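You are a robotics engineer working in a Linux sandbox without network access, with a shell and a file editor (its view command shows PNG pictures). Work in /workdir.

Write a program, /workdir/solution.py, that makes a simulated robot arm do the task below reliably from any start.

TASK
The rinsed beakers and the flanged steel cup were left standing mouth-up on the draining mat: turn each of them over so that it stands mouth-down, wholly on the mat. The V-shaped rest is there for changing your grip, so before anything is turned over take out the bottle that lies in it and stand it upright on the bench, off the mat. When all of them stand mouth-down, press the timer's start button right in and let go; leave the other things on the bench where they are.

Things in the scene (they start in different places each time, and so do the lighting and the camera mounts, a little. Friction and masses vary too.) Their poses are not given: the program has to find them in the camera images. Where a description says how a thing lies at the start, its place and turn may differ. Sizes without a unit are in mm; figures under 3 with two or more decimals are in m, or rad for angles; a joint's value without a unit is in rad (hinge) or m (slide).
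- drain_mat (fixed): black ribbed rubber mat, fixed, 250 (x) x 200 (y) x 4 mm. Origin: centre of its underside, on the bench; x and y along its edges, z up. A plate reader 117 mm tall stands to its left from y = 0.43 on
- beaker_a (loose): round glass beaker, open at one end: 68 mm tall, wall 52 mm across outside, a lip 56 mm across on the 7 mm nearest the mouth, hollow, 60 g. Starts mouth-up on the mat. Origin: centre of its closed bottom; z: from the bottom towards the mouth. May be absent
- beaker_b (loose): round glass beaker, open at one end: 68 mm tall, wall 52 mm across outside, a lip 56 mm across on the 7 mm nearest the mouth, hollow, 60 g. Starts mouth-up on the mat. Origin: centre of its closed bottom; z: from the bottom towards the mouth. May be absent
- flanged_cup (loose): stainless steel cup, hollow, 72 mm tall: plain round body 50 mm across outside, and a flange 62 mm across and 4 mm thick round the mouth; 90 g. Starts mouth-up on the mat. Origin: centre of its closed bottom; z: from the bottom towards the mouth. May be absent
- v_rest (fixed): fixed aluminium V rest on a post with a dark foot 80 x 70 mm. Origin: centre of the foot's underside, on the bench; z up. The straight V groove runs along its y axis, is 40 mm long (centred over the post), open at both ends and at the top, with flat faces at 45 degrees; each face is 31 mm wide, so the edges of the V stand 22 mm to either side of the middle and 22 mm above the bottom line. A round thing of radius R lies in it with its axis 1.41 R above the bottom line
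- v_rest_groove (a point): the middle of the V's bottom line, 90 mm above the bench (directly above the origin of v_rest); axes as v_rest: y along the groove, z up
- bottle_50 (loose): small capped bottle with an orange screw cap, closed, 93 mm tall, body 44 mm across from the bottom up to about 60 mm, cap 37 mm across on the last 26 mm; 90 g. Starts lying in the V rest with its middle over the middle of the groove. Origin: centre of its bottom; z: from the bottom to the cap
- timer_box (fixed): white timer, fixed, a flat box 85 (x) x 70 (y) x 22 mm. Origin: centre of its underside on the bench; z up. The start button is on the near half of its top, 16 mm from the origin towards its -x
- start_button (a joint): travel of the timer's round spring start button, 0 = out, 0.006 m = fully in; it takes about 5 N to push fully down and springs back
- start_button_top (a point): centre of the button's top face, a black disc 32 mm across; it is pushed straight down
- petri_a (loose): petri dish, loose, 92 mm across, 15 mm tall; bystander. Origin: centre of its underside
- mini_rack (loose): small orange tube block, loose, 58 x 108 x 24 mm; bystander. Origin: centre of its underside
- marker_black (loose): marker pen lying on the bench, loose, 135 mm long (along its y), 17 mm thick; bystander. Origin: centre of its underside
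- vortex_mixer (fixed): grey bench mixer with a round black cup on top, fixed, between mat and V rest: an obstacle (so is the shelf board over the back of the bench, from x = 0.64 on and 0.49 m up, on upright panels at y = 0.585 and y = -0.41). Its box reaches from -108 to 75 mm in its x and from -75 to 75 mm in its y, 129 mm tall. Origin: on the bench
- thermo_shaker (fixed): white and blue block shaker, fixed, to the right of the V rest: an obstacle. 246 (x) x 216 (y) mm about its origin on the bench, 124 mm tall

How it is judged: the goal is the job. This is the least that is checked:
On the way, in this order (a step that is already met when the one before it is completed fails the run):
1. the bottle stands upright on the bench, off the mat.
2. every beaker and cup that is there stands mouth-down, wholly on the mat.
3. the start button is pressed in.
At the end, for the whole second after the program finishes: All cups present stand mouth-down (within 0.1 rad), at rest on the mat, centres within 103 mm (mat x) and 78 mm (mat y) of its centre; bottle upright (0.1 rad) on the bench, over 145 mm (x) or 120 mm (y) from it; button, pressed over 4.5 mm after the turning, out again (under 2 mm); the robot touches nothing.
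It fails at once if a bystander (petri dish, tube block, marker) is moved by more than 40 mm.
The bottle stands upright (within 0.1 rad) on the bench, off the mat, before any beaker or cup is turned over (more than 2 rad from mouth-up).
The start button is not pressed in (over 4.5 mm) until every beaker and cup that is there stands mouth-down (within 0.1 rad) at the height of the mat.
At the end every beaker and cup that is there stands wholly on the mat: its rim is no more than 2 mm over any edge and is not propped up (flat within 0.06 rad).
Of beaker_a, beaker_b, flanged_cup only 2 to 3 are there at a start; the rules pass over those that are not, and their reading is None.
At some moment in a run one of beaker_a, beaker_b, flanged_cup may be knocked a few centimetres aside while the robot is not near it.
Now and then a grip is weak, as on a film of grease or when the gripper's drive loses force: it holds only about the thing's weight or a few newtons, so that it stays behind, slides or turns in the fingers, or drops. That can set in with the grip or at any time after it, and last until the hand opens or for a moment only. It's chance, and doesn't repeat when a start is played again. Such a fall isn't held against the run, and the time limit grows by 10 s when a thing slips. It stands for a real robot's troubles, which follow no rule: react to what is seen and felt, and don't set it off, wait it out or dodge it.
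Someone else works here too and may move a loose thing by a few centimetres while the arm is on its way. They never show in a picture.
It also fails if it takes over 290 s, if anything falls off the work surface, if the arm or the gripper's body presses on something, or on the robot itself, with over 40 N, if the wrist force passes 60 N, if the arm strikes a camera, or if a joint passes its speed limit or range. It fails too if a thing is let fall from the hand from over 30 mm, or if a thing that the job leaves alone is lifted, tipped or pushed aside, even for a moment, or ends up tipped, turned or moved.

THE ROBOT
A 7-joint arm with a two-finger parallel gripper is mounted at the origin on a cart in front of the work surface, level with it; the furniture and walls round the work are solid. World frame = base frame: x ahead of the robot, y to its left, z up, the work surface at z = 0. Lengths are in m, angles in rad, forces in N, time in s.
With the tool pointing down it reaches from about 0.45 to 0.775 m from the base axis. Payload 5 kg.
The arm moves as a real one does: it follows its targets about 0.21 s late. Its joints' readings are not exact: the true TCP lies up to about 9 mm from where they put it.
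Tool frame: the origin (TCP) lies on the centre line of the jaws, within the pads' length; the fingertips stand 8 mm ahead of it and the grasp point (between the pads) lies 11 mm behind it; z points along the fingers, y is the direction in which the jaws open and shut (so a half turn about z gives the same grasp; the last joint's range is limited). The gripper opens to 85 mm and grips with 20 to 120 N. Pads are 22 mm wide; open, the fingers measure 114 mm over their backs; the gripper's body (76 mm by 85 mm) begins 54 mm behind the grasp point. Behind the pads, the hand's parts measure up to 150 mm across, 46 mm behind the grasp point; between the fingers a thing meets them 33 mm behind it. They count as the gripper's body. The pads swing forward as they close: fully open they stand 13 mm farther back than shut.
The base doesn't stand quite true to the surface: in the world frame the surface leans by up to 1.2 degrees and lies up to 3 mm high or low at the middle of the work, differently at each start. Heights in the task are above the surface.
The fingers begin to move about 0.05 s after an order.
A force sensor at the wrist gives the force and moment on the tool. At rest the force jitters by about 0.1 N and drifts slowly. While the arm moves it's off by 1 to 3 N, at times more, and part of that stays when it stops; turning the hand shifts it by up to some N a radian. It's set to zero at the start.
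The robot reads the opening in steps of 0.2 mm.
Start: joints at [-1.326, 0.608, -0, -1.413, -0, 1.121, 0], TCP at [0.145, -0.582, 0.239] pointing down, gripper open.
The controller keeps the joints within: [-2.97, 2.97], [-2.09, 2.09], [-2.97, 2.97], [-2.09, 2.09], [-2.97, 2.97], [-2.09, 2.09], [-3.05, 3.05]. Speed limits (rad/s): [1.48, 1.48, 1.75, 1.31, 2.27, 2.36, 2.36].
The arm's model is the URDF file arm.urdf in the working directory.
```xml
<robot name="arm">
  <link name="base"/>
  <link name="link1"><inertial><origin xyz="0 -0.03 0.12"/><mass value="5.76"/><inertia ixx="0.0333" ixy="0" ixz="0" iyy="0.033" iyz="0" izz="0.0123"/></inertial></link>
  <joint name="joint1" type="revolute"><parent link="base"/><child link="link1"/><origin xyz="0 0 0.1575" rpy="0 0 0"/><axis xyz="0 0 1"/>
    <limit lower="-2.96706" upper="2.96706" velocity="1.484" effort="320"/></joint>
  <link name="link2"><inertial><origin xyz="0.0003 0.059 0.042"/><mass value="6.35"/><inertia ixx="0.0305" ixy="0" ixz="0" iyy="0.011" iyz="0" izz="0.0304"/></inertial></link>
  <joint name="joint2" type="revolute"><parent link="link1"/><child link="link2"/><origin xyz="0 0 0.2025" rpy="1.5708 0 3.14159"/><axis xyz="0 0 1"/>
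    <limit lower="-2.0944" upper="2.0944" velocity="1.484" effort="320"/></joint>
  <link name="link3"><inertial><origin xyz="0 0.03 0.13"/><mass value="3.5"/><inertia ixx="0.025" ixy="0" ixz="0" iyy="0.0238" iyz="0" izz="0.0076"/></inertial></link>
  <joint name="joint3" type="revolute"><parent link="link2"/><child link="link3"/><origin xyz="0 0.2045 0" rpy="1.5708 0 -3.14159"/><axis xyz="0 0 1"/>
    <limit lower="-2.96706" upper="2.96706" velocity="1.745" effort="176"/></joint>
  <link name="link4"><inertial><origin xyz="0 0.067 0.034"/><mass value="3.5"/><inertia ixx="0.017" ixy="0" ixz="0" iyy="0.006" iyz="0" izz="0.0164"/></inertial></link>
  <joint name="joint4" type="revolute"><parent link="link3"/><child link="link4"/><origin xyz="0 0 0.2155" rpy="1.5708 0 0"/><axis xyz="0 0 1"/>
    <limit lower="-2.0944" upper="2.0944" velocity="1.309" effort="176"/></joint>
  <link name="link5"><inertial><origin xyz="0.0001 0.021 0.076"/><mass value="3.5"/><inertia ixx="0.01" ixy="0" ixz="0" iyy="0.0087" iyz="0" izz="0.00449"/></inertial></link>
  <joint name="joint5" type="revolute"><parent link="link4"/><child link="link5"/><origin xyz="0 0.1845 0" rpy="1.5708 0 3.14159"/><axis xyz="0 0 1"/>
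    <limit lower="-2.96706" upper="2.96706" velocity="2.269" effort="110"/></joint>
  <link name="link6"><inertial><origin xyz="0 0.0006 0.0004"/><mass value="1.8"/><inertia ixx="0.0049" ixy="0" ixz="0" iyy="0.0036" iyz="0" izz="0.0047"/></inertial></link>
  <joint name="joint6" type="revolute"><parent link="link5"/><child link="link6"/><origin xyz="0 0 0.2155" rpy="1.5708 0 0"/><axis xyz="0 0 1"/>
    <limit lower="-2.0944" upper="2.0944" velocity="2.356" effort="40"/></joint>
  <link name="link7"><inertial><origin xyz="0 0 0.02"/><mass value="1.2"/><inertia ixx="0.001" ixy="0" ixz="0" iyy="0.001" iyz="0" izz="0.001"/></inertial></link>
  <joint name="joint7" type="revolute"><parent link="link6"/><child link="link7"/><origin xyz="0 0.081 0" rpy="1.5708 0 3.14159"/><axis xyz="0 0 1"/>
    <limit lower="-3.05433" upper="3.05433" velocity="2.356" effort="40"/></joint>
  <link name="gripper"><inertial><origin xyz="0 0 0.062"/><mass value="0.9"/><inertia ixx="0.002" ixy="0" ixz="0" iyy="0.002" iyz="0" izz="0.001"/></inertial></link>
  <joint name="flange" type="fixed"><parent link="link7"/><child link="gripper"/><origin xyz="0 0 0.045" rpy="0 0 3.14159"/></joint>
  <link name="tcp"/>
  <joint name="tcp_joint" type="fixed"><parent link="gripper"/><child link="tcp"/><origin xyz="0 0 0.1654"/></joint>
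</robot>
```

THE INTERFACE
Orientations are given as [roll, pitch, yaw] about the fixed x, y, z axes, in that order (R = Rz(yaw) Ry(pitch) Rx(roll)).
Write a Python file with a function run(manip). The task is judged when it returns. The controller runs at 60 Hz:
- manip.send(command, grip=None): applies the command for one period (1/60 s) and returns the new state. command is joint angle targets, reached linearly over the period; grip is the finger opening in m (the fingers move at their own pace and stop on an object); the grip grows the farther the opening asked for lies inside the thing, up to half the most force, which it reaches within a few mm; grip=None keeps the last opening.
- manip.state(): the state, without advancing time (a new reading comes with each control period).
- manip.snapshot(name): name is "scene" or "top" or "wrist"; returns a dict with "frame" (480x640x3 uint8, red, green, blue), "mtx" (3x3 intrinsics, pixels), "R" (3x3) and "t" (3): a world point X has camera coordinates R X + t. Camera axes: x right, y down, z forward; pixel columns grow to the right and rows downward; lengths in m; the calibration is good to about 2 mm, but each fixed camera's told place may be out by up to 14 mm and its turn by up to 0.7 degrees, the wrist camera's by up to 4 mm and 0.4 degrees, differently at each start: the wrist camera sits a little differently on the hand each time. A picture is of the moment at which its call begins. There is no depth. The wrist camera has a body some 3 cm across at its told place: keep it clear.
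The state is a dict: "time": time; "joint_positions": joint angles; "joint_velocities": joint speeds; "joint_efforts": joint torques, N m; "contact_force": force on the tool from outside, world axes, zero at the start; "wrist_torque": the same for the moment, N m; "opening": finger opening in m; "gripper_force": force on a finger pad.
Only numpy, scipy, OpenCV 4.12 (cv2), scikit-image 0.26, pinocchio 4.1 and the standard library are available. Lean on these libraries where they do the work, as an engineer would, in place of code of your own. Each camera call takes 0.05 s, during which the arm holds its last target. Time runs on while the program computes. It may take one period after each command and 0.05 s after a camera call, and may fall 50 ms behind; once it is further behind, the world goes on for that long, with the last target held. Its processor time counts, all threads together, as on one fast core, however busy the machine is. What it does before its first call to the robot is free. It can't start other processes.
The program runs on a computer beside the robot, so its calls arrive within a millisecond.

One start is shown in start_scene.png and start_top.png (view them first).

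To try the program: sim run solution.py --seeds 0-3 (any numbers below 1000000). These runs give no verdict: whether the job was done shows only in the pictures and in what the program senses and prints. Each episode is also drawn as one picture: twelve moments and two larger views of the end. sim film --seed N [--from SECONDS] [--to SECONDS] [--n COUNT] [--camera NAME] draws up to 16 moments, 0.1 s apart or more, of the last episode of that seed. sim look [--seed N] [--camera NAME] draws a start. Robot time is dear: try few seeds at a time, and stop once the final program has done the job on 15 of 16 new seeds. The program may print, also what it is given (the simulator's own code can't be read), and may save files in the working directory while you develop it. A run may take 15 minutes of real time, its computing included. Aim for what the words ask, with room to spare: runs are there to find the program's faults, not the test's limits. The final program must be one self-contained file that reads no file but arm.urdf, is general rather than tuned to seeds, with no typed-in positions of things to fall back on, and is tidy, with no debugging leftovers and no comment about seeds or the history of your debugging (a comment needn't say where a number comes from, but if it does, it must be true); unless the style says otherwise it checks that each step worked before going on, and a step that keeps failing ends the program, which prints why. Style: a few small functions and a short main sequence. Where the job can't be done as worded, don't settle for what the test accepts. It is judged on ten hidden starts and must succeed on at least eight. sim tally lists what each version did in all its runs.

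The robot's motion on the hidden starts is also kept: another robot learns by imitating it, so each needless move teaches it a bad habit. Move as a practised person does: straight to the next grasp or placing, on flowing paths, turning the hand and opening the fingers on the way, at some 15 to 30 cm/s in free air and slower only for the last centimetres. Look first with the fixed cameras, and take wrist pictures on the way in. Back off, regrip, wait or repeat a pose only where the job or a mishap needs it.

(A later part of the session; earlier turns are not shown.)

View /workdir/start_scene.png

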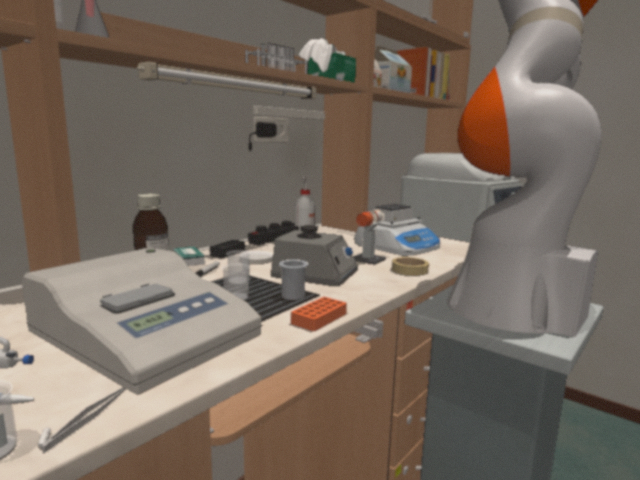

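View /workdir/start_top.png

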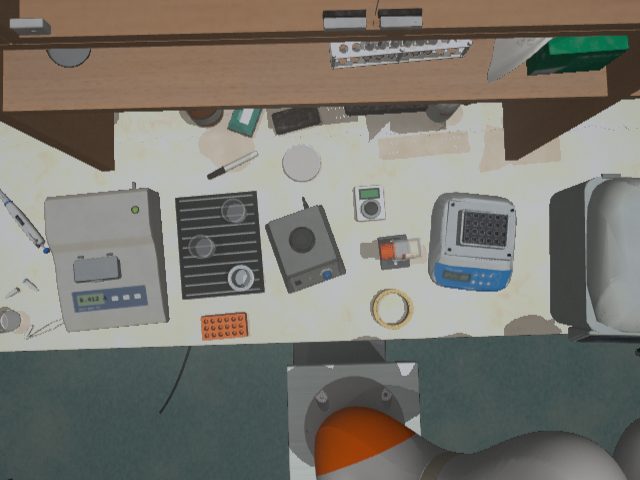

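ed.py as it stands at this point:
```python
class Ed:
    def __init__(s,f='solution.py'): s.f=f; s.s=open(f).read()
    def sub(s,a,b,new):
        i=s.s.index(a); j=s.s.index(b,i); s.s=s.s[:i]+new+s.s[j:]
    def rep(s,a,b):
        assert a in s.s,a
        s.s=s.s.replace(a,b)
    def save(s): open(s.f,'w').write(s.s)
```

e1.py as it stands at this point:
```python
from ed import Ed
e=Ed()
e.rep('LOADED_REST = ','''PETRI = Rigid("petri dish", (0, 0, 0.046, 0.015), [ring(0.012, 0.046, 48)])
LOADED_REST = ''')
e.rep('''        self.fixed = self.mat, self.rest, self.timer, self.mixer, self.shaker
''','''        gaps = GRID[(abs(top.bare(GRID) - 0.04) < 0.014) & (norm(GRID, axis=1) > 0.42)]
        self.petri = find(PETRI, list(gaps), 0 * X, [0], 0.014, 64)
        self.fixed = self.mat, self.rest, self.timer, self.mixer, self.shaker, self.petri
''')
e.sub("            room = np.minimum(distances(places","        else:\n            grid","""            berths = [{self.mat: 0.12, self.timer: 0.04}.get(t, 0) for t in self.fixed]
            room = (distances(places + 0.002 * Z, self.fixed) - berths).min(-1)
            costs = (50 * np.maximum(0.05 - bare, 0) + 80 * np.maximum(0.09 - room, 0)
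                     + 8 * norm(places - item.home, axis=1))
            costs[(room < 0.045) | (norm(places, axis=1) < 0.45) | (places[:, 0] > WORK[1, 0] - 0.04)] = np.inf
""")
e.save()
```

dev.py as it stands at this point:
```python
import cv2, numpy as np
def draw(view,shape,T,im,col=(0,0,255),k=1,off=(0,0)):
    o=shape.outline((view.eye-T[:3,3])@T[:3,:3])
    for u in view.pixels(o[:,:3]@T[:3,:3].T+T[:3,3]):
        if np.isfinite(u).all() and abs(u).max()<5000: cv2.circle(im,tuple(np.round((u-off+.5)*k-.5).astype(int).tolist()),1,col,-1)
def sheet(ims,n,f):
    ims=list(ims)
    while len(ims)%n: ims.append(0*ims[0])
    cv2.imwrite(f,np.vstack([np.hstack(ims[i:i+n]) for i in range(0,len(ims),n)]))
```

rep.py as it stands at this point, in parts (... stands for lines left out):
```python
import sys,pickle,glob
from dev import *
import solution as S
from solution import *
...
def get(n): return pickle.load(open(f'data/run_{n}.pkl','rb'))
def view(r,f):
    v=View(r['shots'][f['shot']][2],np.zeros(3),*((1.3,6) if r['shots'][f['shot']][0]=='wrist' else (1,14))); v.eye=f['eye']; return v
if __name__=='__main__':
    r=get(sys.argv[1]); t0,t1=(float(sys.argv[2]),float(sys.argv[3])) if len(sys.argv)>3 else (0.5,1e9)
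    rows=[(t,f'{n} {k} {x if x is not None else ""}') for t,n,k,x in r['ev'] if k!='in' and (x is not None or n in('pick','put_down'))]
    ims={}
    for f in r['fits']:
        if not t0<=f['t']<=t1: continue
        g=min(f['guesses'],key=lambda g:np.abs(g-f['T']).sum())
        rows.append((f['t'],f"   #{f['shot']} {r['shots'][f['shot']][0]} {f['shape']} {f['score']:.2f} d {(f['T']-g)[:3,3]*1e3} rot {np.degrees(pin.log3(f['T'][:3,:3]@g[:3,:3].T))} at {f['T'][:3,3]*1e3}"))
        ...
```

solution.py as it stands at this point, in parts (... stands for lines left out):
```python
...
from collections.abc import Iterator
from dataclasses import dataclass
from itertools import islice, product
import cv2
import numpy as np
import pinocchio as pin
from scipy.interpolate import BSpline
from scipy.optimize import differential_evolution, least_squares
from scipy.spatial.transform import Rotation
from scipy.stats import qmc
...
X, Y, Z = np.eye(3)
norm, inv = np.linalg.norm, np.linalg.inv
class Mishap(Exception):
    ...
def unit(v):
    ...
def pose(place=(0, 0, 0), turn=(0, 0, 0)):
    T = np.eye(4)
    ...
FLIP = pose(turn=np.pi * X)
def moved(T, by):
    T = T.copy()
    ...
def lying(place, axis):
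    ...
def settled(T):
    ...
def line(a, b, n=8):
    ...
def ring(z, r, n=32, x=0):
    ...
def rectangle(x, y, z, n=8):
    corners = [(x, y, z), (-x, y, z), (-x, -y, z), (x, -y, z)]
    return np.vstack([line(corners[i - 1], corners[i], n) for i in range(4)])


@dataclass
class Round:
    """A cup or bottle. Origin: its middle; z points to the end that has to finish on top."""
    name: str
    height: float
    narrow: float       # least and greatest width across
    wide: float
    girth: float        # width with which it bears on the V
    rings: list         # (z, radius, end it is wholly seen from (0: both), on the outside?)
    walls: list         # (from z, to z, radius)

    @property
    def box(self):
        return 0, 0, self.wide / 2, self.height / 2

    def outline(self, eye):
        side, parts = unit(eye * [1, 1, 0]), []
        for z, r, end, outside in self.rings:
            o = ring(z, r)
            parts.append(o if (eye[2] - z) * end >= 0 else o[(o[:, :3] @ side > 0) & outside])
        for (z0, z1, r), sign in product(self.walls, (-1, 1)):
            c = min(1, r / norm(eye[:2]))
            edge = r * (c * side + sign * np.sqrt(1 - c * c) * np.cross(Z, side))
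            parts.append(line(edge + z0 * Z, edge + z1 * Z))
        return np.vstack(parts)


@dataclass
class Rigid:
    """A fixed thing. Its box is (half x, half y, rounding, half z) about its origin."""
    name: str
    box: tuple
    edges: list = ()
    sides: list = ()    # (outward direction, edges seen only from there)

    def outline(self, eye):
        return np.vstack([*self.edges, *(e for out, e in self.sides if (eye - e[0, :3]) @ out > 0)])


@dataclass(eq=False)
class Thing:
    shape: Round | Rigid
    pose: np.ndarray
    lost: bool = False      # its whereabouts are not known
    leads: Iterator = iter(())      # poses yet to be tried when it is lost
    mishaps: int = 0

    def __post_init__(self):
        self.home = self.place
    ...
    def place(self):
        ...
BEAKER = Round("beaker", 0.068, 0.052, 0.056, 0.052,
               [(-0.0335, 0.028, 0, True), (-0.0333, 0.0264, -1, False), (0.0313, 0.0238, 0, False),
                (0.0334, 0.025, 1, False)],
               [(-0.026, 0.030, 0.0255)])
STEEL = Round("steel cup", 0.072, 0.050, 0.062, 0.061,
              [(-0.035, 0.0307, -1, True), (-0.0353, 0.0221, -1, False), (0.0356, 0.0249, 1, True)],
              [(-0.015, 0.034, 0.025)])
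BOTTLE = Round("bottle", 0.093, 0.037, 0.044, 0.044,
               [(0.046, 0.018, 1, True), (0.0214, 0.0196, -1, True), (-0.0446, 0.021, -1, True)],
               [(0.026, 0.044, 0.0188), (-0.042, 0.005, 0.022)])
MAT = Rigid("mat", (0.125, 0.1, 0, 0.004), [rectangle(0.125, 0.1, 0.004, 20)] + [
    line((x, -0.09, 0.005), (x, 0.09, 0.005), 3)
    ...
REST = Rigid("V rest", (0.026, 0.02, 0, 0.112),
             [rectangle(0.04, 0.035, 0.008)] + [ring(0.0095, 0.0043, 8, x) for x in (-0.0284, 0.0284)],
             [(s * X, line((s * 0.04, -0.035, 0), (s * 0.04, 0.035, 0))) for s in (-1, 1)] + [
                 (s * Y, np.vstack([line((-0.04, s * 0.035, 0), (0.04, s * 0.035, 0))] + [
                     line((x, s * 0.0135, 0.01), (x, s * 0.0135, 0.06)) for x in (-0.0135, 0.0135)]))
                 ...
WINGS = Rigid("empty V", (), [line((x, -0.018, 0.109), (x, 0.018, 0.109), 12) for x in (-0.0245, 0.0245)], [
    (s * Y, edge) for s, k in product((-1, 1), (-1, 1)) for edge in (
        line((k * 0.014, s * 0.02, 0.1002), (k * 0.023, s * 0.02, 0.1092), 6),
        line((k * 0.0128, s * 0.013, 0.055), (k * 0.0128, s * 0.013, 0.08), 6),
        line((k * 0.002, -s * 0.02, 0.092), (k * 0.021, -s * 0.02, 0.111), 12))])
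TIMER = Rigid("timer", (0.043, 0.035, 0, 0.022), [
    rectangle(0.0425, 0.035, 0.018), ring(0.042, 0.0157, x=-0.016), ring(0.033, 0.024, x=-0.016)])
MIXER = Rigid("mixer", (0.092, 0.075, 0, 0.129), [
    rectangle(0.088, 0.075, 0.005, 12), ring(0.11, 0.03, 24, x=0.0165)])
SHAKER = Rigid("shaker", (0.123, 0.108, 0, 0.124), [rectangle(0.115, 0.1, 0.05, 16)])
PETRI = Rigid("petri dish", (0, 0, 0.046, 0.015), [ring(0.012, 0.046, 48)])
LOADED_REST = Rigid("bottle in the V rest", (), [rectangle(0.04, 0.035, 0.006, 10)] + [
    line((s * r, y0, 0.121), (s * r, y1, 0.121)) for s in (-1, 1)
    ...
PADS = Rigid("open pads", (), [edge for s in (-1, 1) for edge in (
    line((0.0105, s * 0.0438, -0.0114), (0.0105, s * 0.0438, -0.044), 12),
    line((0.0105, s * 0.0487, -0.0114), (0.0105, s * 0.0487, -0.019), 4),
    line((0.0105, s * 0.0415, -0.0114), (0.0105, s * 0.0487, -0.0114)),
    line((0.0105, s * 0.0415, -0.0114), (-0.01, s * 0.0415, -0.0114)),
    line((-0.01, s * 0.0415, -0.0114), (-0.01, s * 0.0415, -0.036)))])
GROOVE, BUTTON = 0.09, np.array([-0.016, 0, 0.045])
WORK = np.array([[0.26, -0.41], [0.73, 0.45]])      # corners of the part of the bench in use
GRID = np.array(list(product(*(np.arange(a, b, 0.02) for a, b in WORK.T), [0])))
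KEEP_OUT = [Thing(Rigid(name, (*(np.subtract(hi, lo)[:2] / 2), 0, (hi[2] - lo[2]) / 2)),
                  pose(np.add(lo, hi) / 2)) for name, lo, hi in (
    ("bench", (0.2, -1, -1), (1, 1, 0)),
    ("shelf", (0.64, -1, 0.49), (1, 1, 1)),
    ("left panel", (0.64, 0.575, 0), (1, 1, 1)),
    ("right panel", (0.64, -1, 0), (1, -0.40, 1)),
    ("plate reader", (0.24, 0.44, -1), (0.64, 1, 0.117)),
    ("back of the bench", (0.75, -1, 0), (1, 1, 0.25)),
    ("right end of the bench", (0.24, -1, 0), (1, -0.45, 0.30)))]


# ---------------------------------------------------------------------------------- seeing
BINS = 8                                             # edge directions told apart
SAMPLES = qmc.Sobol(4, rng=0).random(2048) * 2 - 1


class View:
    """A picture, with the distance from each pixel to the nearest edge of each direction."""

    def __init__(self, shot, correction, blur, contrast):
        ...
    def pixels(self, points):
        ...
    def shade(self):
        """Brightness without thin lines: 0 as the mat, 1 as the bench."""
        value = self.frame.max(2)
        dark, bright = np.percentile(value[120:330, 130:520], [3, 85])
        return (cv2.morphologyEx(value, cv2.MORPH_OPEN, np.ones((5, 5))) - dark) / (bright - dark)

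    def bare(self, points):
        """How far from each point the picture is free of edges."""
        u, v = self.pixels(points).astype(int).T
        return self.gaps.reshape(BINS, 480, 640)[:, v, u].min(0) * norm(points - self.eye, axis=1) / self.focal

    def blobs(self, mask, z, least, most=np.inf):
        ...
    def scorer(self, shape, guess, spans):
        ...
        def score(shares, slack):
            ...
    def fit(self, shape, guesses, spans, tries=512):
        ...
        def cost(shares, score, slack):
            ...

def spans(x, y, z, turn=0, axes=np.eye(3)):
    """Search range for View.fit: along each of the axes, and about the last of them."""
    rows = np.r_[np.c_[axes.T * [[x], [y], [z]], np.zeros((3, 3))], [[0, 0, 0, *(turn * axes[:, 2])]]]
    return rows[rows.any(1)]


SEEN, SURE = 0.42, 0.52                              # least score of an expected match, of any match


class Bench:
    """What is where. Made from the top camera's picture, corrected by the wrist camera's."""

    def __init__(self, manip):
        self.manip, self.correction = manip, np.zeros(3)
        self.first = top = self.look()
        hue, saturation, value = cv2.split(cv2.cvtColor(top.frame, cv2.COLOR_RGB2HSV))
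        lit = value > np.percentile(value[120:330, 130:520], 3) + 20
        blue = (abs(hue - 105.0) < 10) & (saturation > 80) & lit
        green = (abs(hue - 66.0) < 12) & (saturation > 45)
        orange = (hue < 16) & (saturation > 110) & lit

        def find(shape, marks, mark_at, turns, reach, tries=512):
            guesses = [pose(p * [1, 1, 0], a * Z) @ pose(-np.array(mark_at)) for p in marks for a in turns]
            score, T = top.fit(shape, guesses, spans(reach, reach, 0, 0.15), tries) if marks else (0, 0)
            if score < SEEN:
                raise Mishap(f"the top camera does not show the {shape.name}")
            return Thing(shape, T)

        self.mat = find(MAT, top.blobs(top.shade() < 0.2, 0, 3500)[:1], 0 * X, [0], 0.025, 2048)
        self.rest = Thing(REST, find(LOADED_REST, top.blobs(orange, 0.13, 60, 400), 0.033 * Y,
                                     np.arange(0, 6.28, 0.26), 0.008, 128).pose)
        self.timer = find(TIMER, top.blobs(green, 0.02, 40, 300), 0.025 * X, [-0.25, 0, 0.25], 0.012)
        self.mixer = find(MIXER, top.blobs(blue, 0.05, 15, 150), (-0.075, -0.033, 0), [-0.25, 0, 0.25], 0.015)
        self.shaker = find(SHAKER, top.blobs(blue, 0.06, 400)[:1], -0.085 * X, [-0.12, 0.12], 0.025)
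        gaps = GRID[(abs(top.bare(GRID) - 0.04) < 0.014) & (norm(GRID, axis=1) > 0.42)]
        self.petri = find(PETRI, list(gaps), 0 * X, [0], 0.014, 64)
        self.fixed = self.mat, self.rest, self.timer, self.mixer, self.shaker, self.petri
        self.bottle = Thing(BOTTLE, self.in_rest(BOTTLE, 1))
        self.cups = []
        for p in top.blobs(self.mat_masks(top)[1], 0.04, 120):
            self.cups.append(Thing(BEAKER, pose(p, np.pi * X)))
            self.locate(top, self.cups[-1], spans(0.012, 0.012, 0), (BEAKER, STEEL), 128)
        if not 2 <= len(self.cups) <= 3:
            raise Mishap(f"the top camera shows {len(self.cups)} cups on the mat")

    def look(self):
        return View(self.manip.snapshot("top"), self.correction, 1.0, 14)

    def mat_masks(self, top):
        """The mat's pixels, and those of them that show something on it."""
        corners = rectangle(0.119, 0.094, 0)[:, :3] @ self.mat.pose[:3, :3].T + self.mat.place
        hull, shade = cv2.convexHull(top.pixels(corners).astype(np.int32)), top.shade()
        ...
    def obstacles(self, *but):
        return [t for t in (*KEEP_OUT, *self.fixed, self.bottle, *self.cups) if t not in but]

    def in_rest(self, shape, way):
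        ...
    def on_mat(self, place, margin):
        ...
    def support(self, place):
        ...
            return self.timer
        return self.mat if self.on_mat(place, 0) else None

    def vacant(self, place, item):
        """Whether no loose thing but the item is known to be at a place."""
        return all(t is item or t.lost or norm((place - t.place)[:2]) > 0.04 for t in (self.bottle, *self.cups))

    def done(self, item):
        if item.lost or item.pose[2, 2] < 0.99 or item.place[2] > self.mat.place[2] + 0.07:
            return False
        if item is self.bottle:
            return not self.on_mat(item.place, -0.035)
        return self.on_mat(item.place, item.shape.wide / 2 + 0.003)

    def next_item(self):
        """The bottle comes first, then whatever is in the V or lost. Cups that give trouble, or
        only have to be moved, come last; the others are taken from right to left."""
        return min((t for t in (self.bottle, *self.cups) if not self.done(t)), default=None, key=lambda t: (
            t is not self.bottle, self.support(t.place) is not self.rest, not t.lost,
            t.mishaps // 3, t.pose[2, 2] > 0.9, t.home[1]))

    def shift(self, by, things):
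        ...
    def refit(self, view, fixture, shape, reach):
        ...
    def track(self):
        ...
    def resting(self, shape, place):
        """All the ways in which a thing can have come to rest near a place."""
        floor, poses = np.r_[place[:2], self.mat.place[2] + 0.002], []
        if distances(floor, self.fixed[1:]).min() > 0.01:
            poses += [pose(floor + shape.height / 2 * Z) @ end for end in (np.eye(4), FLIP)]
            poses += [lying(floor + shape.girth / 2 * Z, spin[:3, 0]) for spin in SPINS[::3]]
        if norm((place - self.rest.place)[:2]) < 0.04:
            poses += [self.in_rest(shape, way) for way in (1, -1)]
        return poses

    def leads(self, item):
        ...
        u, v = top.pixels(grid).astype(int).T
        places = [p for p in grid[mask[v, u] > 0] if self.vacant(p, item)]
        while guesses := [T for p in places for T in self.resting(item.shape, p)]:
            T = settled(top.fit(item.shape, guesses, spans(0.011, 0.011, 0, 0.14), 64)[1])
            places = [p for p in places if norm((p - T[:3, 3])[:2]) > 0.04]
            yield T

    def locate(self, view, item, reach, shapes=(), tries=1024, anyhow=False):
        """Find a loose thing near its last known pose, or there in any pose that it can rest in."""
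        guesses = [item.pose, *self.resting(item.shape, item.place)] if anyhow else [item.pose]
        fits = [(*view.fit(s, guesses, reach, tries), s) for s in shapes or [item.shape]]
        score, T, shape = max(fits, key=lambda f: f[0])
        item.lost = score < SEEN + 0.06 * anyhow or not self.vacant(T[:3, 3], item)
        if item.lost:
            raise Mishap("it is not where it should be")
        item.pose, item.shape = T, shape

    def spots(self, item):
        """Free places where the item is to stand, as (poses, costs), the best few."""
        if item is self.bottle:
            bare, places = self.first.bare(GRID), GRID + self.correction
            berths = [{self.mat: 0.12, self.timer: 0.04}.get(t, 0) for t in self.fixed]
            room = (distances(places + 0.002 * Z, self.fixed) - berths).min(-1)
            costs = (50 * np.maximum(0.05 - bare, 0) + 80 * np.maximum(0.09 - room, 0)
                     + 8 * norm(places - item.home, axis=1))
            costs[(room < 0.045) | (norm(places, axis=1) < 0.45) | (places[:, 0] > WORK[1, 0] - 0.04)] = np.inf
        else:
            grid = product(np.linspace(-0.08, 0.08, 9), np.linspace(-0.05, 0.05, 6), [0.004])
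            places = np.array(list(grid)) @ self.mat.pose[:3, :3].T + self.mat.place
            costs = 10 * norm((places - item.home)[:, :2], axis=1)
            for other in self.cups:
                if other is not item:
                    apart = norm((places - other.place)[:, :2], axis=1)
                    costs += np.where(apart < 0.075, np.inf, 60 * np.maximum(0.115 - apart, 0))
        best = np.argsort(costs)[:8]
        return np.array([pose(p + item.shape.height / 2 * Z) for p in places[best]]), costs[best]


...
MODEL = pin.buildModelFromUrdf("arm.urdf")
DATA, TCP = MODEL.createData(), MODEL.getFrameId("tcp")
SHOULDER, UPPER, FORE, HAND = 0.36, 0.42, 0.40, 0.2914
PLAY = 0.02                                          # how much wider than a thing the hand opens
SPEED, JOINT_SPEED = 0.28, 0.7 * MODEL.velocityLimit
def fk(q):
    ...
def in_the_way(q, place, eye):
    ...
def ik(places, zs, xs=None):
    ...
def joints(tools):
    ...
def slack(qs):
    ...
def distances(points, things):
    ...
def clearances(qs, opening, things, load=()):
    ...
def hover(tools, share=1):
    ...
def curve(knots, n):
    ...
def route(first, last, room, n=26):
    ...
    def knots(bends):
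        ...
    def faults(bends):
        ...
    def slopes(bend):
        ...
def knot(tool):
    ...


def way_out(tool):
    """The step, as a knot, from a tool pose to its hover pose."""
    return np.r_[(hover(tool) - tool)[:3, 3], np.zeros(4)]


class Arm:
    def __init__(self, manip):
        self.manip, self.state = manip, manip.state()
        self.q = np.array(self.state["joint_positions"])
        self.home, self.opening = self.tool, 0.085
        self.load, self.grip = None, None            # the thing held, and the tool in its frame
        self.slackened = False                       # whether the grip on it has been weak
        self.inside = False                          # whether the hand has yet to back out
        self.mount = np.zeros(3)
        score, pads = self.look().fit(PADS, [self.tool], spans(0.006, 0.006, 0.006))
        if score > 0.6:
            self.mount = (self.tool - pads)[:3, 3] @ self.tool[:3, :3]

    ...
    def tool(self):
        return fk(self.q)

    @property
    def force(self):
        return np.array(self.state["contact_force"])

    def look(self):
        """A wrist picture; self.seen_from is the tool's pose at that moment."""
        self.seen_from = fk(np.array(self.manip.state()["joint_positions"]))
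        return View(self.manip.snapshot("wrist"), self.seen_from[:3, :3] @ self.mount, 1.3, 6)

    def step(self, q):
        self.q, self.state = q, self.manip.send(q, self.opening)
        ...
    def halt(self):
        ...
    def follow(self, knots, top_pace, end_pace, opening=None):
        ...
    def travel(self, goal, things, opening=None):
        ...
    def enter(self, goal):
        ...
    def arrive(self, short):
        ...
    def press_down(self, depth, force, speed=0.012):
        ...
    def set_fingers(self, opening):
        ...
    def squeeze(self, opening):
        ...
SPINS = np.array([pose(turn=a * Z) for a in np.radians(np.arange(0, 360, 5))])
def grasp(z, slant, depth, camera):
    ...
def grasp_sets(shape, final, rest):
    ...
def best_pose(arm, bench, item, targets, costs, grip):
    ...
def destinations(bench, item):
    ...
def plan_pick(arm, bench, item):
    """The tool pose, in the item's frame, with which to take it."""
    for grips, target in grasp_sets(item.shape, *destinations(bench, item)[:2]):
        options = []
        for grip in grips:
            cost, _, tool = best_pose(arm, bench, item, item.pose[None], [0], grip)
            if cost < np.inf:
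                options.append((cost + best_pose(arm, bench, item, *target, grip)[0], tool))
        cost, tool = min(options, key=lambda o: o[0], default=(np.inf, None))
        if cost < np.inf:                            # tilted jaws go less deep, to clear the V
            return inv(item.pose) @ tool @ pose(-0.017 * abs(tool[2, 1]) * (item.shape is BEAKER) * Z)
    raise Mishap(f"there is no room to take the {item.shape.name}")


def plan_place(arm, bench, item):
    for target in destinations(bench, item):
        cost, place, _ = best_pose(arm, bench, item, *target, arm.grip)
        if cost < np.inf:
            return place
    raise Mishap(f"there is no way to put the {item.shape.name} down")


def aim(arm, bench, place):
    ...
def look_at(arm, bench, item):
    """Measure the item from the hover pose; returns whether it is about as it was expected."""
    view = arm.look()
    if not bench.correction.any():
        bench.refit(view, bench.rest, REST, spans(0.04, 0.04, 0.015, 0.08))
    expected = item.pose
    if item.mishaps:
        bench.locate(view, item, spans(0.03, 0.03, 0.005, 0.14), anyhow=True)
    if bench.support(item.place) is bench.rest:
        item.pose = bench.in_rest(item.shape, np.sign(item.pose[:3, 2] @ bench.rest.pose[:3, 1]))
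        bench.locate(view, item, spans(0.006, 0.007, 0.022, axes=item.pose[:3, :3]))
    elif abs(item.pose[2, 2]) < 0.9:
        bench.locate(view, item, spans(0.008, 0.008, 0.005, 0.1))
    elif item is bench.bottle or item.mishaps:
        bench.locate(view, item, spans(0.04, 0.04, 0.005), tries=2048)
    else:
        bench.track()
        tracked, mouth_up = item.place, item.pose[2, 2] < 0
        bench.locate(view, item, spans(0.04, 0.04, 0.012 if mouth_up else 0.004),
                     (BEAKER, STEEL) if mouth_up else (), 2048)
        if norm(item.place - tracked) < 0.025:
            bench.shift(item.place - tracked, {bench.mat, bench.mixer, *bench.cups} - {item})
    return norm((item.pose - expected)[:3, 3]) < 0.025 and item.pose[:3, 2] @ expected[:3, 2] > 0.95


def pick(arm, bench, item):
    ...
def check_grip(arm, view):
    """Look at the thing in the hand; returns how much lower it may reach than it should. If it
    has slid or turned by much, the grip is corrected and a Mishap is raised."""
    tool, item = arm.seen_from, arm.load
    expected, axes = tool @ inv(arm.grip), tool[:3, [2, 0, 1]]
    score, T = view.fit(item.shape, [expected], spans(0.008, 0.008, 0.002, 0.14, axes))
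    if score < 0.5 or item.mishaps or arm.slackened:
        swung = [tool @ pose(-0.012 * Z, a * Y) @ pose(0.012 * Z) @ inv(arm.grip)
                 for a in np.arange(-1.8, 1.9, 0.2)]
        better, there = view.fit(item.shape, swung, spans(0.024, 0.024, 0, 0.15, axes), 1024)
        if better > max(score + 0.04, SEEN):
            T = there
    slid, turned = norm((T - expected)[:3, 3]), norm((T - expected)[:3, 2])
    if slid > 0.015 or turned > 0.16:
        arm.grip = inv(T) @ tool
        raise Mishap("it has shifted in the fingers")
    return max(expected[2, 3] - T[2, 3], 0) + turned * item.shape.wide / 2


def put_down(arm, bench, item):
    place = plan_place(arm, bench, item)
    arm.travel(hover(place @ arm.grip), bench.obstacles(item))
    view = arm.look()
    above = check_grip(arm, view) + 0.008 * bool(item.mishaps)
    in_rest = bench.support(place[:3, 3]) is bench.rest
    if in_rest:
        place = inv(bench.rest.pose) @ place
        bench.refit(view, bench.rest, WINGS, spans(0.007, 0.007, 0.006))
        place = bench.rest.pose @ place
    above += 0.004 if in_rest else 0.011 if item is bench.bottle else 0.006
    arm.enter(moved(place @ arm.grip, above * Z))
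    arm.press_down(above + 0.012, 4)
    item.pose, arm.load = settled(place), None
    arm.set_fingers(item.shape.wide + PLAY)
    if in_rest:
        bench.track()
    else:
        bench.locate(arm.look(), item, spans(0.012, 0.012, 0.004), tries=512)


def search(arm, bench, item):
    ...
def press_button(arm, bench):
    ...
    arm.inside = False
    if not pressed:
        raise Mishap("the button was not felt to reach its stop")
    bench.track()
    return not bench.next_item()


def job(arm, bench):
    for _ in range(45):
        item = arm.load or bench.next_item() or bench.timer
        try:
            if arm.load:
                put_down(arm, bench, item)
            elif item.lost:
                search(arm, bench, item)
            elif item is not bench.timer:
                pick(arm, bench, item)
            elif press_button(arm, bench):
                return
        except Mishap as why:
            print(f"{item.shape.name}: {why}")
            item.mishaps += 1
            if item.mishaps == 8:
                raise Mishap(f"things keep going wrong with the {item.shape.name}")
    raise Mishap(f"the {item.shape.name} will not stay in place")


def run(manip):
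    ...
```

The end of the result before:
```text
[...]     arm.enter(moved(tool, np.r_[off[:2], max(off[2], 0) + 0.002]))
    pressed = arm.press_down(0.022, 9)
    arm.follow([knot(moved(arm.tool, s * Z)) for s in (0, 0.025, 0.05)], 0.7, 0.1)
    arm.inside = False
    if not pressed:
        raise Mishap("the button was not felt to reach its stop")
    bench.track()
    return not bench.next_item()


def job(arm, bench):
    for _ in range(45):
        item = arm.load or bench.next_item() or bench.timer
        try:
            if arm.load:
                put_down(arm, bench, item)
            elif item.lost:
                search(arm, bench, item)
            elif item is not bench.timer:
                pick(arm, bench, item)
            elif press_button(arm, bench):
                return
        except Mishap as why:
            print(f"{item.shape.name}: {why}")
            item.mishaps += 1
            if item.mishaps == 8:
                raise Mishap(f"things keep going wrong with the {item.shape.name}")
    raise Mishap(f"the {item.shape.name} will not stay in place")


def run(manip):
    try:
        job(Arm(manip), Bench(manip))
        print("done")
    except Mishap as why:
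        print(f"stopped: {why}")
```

```bash
cd /workdir && cat > e1.py <<'EOF'
from ed import Ed
e=Ed()
e.rep("bench.fixed","bench.scenery") if "bench.fixed" in e.s else None
e.rep("self.fixed","self.scenery")
e.rep('''    """A fixed thing. Its box is''','''    """A thing that stays put. Its box is''')
e.rep('''SAMPLES = qmc''','''SEEN, SURE = 0.42, 0.52                              # least score of an expected match, of any match
MIDDLE = np.s_[120:330, 130:520]                     # the part of a top picture that sets the grey scale
SAMPLES = qmc''')
e.rep('''SEEN, SURE = 0.42, 0.52                              # least score of an expected match, of any match


class Bench''','''class Bench''')
e.rep("value[120:330, 130:520]","value[MIDDLE]")
e.rep('''        return self.gaps.reshape(BINS, 480, 640)[:, v, u].min(0) * norm(points - self.eye, axis=1) / self.focal
''','''        gaps = self.gaps.reshape(BINS, 480, 640)[:, v, u].min(0)
        return gaps * norm(points - self.eye, axis=1) / self.focal
''')
e.rep('''        return all(t is item or t.lost or norm((place - t.place)[:2]) > 0.04 for t in (self.bottle, *self.cups))
''','''        return all(t is item or t.lost or norm((place - t.place)[:2]) > 0.04 for t in self.items)
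''')
e.rep("(self.bottle, *self.cups)","self.items")
e.rep("*self.scenery, self.bottle, *self.cups)","*self.scenery, *self.items)")
e.rep('''    def look(self):
        return View(self.manip.snapshot("top")''','''    @property
    def items(self):
        return self.bottle, *self.cups

    def look(self):
        return View(self.manip.snapshot("top")''')
e.rep(" or item.place[2] > self.mat.place[2] + 0.07:",":")
e.rep('''    def done(self, item):
''','''    def done(self, item):
        """Whether the item stands as it should at the end."""
''')
e.rep('''        floor, poses = np.r_[place[:2], self.mat.place[2] + 0.002], []
''','''        nearest = min(self.mat, self.rest, key=lambda t: norm(t.place - place))
        floor, poses = np.r_[place[:2], nearest.place[2] + 0.004 * self.on_mat(place, 0)], []
''')
e.sub('    def locate(self','        score, T, shape = max','''    def locate(self, view, item, reach, tries=1024, anyhow=False):
        """Find a loose thing near its last known pose, or there in any pose that it can rest in.
        Of a cup that stands mouth-up, also tell which kind it is."""
        guesses = [item.pose, *self.resting(item.shape, item.place)] if anyhow else [item.pose]
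        shapes = (BEAKER, STEEL) if item in self.cups and item.pose[2, 2] < -0.9 else (item.shape,)
        fits = [(*view.fit(shape, guesses, reach, tries), shape) for shape in shapes]
''')
e.rep("spans(0.012, 0.012, 0), (BEAKER, STEEL), 128)","spans(0.012, 0.012, 0), 128)")
e.rep("Thing(BEAKER, pose(p, np.pi * X))","Thing(BEAKER, pose(p) @ FLIP)")
e.rep('''        bench.locate(view, item, spans(0.04, 0.04, 0.012 if mouth_up else 0.004),
                     (BEAKER, STEEL) if mouth_up else (), 2048)
''','''        bench.locate(view, item, spans(0.04, 0.04, 0.012 if mouth_up else 0.004), 2048)
''')
e.rep("spans(0.04, 0.04, 0.005), tries=2048)","spans(0.04, 0.04, 0.005), 2048)")
e.rep("spans(0.012, 0.012, 0.004), tries=512)","spans(0.012, 0.012, 0.004), 512)")
e.rep('''        if norm(item.place - tracked) < 0.025:
''','''        if norm(item.place - tracked) < 0.025:       # the cameras disagree; the cup has not been moved
''')
e.rep('''            costs[(room < 0.045) | (norm(places, axis=1) < 0.45) | (places[:, 0] > WORK[1, 0] - 0.04)] = np.inf
''','''            in_reach = (norm(places, axis=1) > 0.45) & (places[:, 0] < WORK[1, 0] - 0.04)
            costs[(room < 0.045) | ~in_reach] = np.inf
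''')
e.rep('raise Mishap(f"there is no room to take the {item.shape.name}")','raise Mishap("there is no room to take it")')
e.rep('raise Mishap(f"there is no way to put the {item.shape.name} down")','raise Mishap("there is no way to put it down")')
e.rep('''def plan_place(arm, bench, item):
''','''def plan_place(arm, bench, item):
    """The pose in which to put down the item in the hand."""
''')
e.rep('''def put_down(arm, bench, item):
''','''def put_down(arm, bench, item):
    """Carry the item to its next place, lower it until it is felt to bear, and let go."""
''')
e.rep('''def job(arm, bench):
''','''def job(arm, bench):
    """Do whatever is due next, until all things stand as they should and the button is pressed."""
''')
e.rep('''    if score < 0.5 or item.mishaps or arm.slackened:
''','''    if arm.slackened:
        print(f"{item.shape.name}: the grip was weak on the way")
    if score < 0.5 or item.mishaps or arm.slackened:
''')
e.rep('''        self.mount = np.zeros(3)
''','''        self.mount = np.zeros(3)                     # error of the camera's told place, seen from the pads
''')
e.rep('''class Arm:
''','''class Arm:
    """The robot's moves. Its pose is the one last ordered, which the real arm follows late."""

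''')
e.rep('''class Thing:
''','''class Thing:
    """A shape somewhere on the bench; its home is where it was first seen."""
''')
e.rep('''    mishaps: int = 0
''','''    mishaps: int = 0        # once there has been one, its pose is not taken on trust
''')
e.rep('''    lost: bool = False      # its whereabouts are not known
    leads: Iterator = iter(())      # poses yet to be tried when it is lost
    mishaps: int = 0        # once''','''    lost: bool = False              # its whereabouts are not known
    leads: Iterator = iter(())      # poses yet to be tried when it is lost
    mishaps: int = 0                # once''')
e.save()
EOF
python e1.py; awk 'length>110{print FNR": "length}' solution.py; sed -i 's/b\.fixed/b.scenery/' t_*.py; OMP_NUM_THREADS=1 python t_plan.py 0 50 | grep -c total; sed -n 1,125p solution.py; sim run solution.py --seeds 1000-1003
```

```text
50
"""Stand the bottle on the bench, turn the cups mouth-down on the mat, press the timer's button.

Things are found by matching their outlines to the edges in a picture: first with the top
camera, then with the wrist camera on the way in. A cup is turned in two quarter turns: it is
taken slantwise from its mouth end and laid in the V rest, then taken from its closed end and
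stood on the mat. The bottle needs only the second of these. Units are m, rad, N and s.
"""
from collections.abc import Iterator
from dataclasses import dataclass
from itertools import islice, product

import cv2
import numpy as np
import pinocchio as pin
from scipy.interpolate import BSpline
from scipy.optimize import differential_evolution, least_squares
from scipy.spatial.transform import Rotation
from scipy.stats import qmc

cv2.setNumThreads(1)
X, Y, Z = np.eye(3)
norm, inv = np.linalg.norm, np.linalg.inv


class Mishap(Exception):
    """A step did not work; it may be tried again."""


def unit(v):
    return v / norm(v, axis=-1, keepdims=True)


def pose(place=(0, 0, 0), turn=(0, 0, 0)):
    T = np.eye(4)
    T[:3, :3], T[:3, 3] = pin.exp3(np.array(turn, float)), place
    return T


FLIP = pose(turn=np.pi * X)


def moved(T, by):
    T = T.copy()
    T[..., :3, 3] += by
    return T


def lying(place, axis):
    """Pose with z along the axis and x upwards."""
    y = unit(np.cross(axis, Z))
    return np.r_[np.c_[np.cross(y, axis), y, axis, place], [[0, 0, 0, 1]]]


def settled(T):
    """The nearest pose in which a round thing stands on an end or lies level."""
    if abs(T[2, 2]) > 0.7:
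        return pose(T[:3, 3], np.pi * (T[2, 2] < 0) * X)
    return lying(T[:3, 3], unit(T[:3, 2] * [1, 1, 0]))


# ---------------------------------------------------------------------------------- things
# An outline is an array of rows (point, tangent), in the frame of its thing.

def line(a, b, n=8):
    a, b = np.array(a), np.array(b)
    return np.c_[a + np.outer((np.arange(n) + 0.5) / n, b - a), np.tile(unit(b - a), (n, 1))]


def ring(z, r, n=32, x=0):
    c, s = np.cos(np.arange(n) * 2 * np.pi / n), np.sin(np.arange(n) * 2 * np.pi / n)
    return np.c_[x + r * c, r * s, np.full(n, z), -s, c, 0 * c]


def rectangle(x, y, z, n=8):
    corners = [(x, y, z), (-x, y, z), (-x, -y, z), (x, -y, z)]
    return np.vstack([line(corners[i - 1], corners[i], n) for i in range(4)])


@dataclass
class Round:
    """A cup or bottle. Origin: its middle; z points to the end that has to finish on top."""
    name: str
    height: float
    narrow: float       # least and greatest width across
    wide: float
    girth: float        # width with which it bears on the V
    rings: list         # (z, radius, end it is wholly seen from (0: both), on the outside?)
    walls: list         # (from z, to z, radius)

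    @property
    def box(self):
        return 0, 0, self.wide / 2, self.height / 2

    def outline(self, eye):
        side, parts = unit(eye * [1, 1, 0]), []
        for z, r, end, outside in self.rings:
            o = ring(z, r)
            parts.append(o if (eye[2] - z) * end >= 0 else o[(o[:, :3] @ side > 0) & outside])
        for (z0, z1, r), sign in product(self.walls, (-1, 1)):
            c = min(1, r / norm(eye[:2]))
            edge = r * (c * side + sign * np.sqrt(1 - c * c) * np.cross(Z, side))
            parts.append(line(edge + z0 * Z, edge + z1 * Z))
        return np.vstack(parts)


@dataclass
class Rigid:
    """A thing that stays put. Its box is (half x, half y, rounding, half z) about its origin."""
    name: str
    box: tuple
    edges: list = ()
    sides: list = ()    # (outward direction, edges seen only from there)

    def outline(self, eye):
        return np.vstack([*self.edges, *(e for out, e in self.sides if (eye - e[0, :3]) @ out > 0)])


@dataclass(eq=False)
class Thing:
    """A shape somewhere on the bench; its home is where it was first seen."""
    shape: Round | Rigid
    pose: np.ndarray
    lost: bool = False              # its whereabouts are not known
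    leads: Iterator = iter(())      # poses yet to be tried when it is lost
    mishaps: int = 0                # once there has been one, its pose is not taken on trust
seed 1000: ran (75.08 s, 1.81 s of it while the program computed)
  peaks (forces smoothed over 0.04 s; joint_speed as a share of its limit): {'wrist_N': 20.85, 'joint_speed': 0.7}; upsets: ['beaker_a knocked at 69.9 s']
  printed:
    beaker: it slipped out of the fingers
    beaker: the grip was weak on the way
    done
seed 1001: ran (53.46 s, 0.69 s of it while the program computed)
  peaks (forces smoothed over 0.04 s; joint_speed as a share of its limit): {'wrist_N': 25.64, 'joint_speed': 0.69}
  printed:
    done
seed 1002: ran (70.88 s, 1.06 s of it while the program computed)
  peaks (forces smoothed over 0.04 s; joint_speed as a share of its limit): {'wrist_N': 29.78, 'joint_speed': 0.7}; upsets: ['beaker_a knocked at 53.2 s']
  printed:
    done
seed 1003: ran (65.66 s, 2.01 s of it while the program computed)
  peaks (forces smoothed over 0.04 s; joint_speed as a share of its limit): {'wrist_N': 21.02, 'joint_speed': 0.7}; upsets: ['beaker_a knocked at 10.8 s']
  printed:
    beaker: it is not where it should be
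    beaker: the grip was weak on the way
    done
seed 1000 drawn, picture: /workdir/pics/film_90_1000.png
seed 1001 drawn, picture: /workdir/pics/film_90_1001.png
seed 1002 drawn, picture: /workdir/pics/film_90_1002.png
seed 1003 drawn, picture: /workdir/pics/film_90_1003.png
4 run
```

View /workdir/pics/film_90_1000.png

View /workdir/pics/film_90_1003.png

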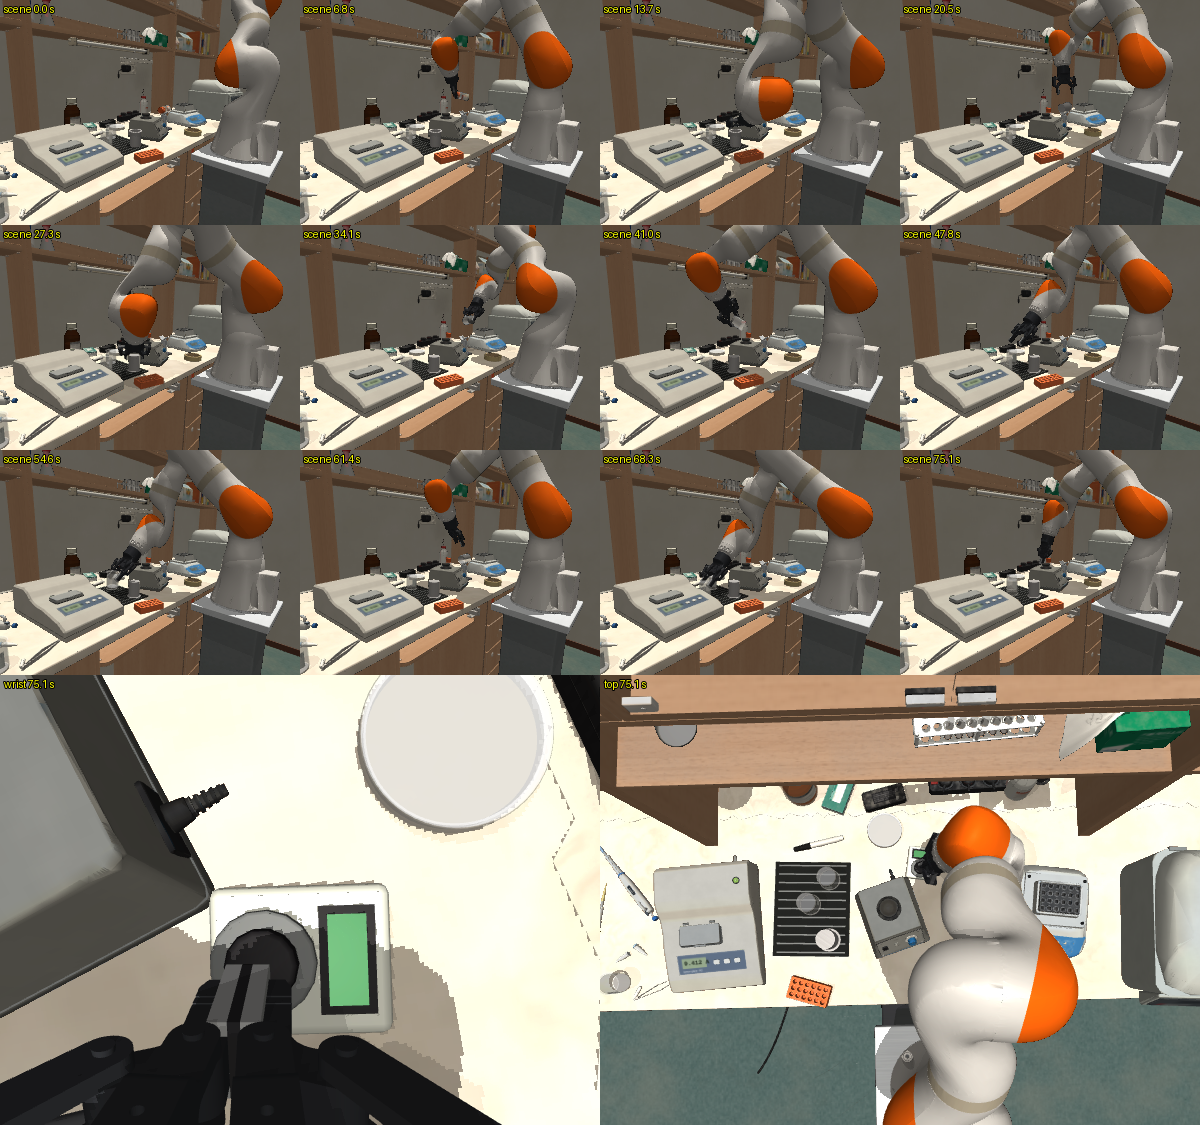

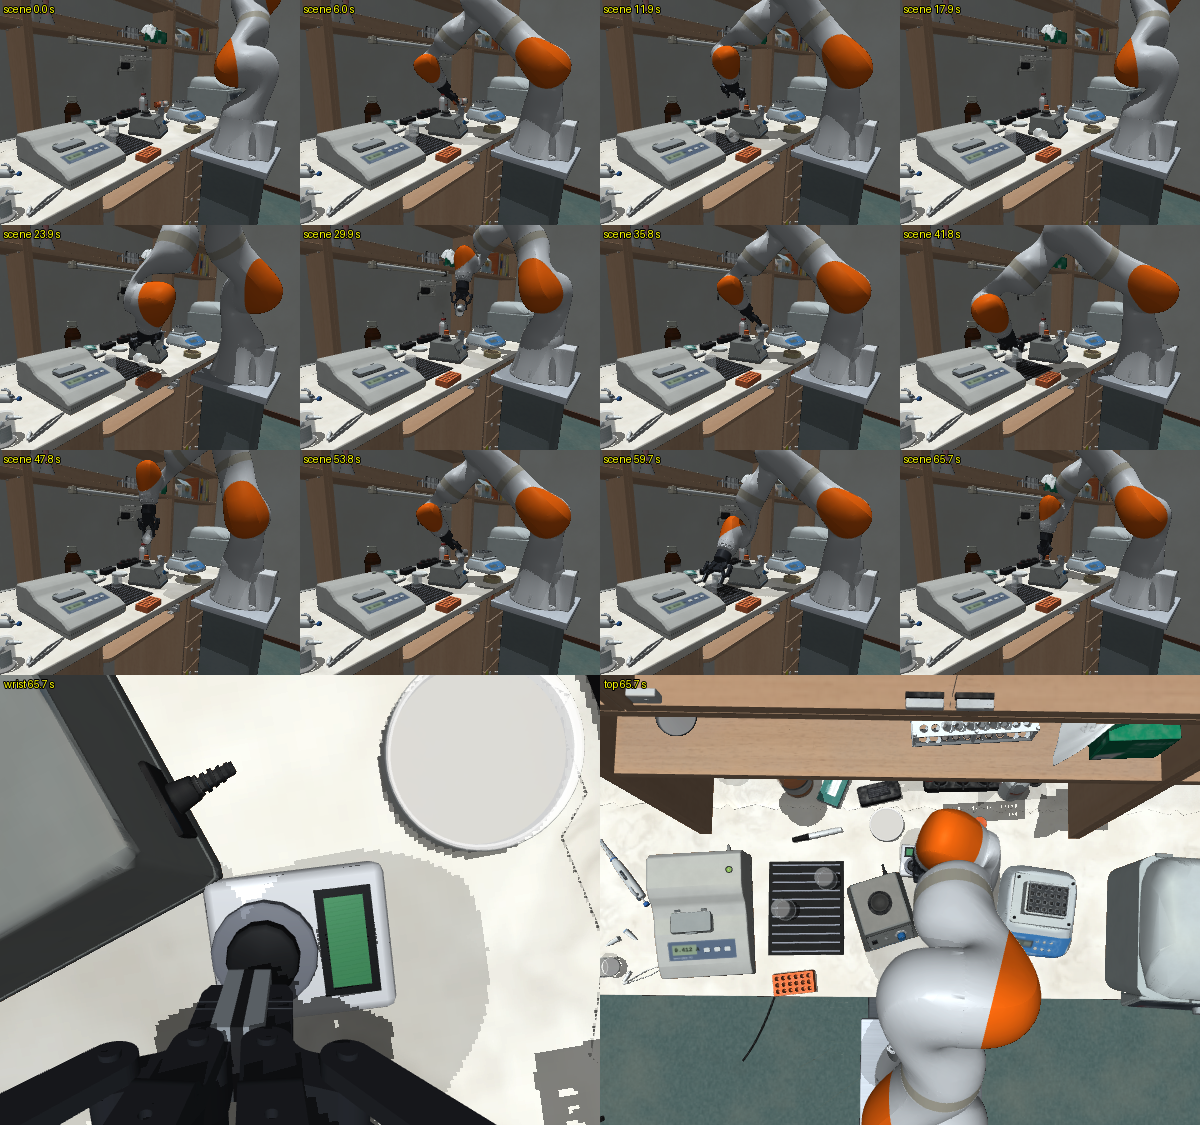

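```bash
cd /workdir && python - <<'EOF'
from rep import *
for n in('1609','2897','4651'):
    r=get(n)
    for f in r['fits']:
        if r['shots'][f['shot']][0]=='top' and f['t']>1 and len(f['guesses'])>5:
            v=view(r,f); S_=SH[f['shape']]; o=[]
            for d in([0,0],[.035,0],[-.035,0],[0,.035],[0,-.035]):
                for E in(np.eye(4),FLIP):
                    s,T=v.fit(S_,[pose(f['T'][:3,3]+[*d,S_.height/2-S_.girth/2])@E],spans(.06,.06,0),1024); o.append(f"{s:.2f}"+('*' if norm((T-f['T'])[:2,3])>.05 else ''))
            print(n,f['shape'],f"{f['score']:.2f}",*o)
EOF
cat > ends.py <<'EOF'
import sys,glob,cv2,numpy as np
from dev import sheet
ims=[]
for s in sys.argv[1:]:
    f=max(glob.glob(f'pics/film_*_{s}.png'),key=lambda f:int(f.split('_')[1])); im=cv2.imread(f)
    a=cv2.resize(im[790:1010,745:1105],None,fx=2,fy=2,interpolation=cv2.INTER_CUBIC); b=cv2.resize(im[535:625,990:1100],(538,440),interpolation=cv2.INTER_CUBIC)[:,120:360]
    a=np.hstack([a,b]); cv2.putText(a,s,(5,22),0,.8,(0,0,255),2); ims.append(a)
sheet(ims,2,'o3.png')
EOF
python ends.py 1000 1001 1002 1003
```

View /workdir/o3.png

```text
1609 beaker 0.60 0.53 0.51 0.53 0.52 0.53 0.51 0.53 0.51 0.53 0.51
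2897 bottle 0.60 0.49 0.49 0.48 0.45 0.46 0.49 0.51 0.55 0.50 0.49
2897 beaker 0.71 0.56 0.53 0.51 0.49 0.53 0.51 0.56 0.53 0.56 0.53
4651 bottle 0.67 0.54 0.60 0.54 0.56 0.54 0.59 0.54 0.61 0.54 0.59
4651 steel cup 0.75 0.47 0.46 0.51* 0.47 0.48* 0.47* 0.62* 0.60* 0.46 0.42
4651 beaker 0.59 0.42 0.44 0.54* 0.51* 0.40 0.44 0.42 0.44 0.41 0.42
```

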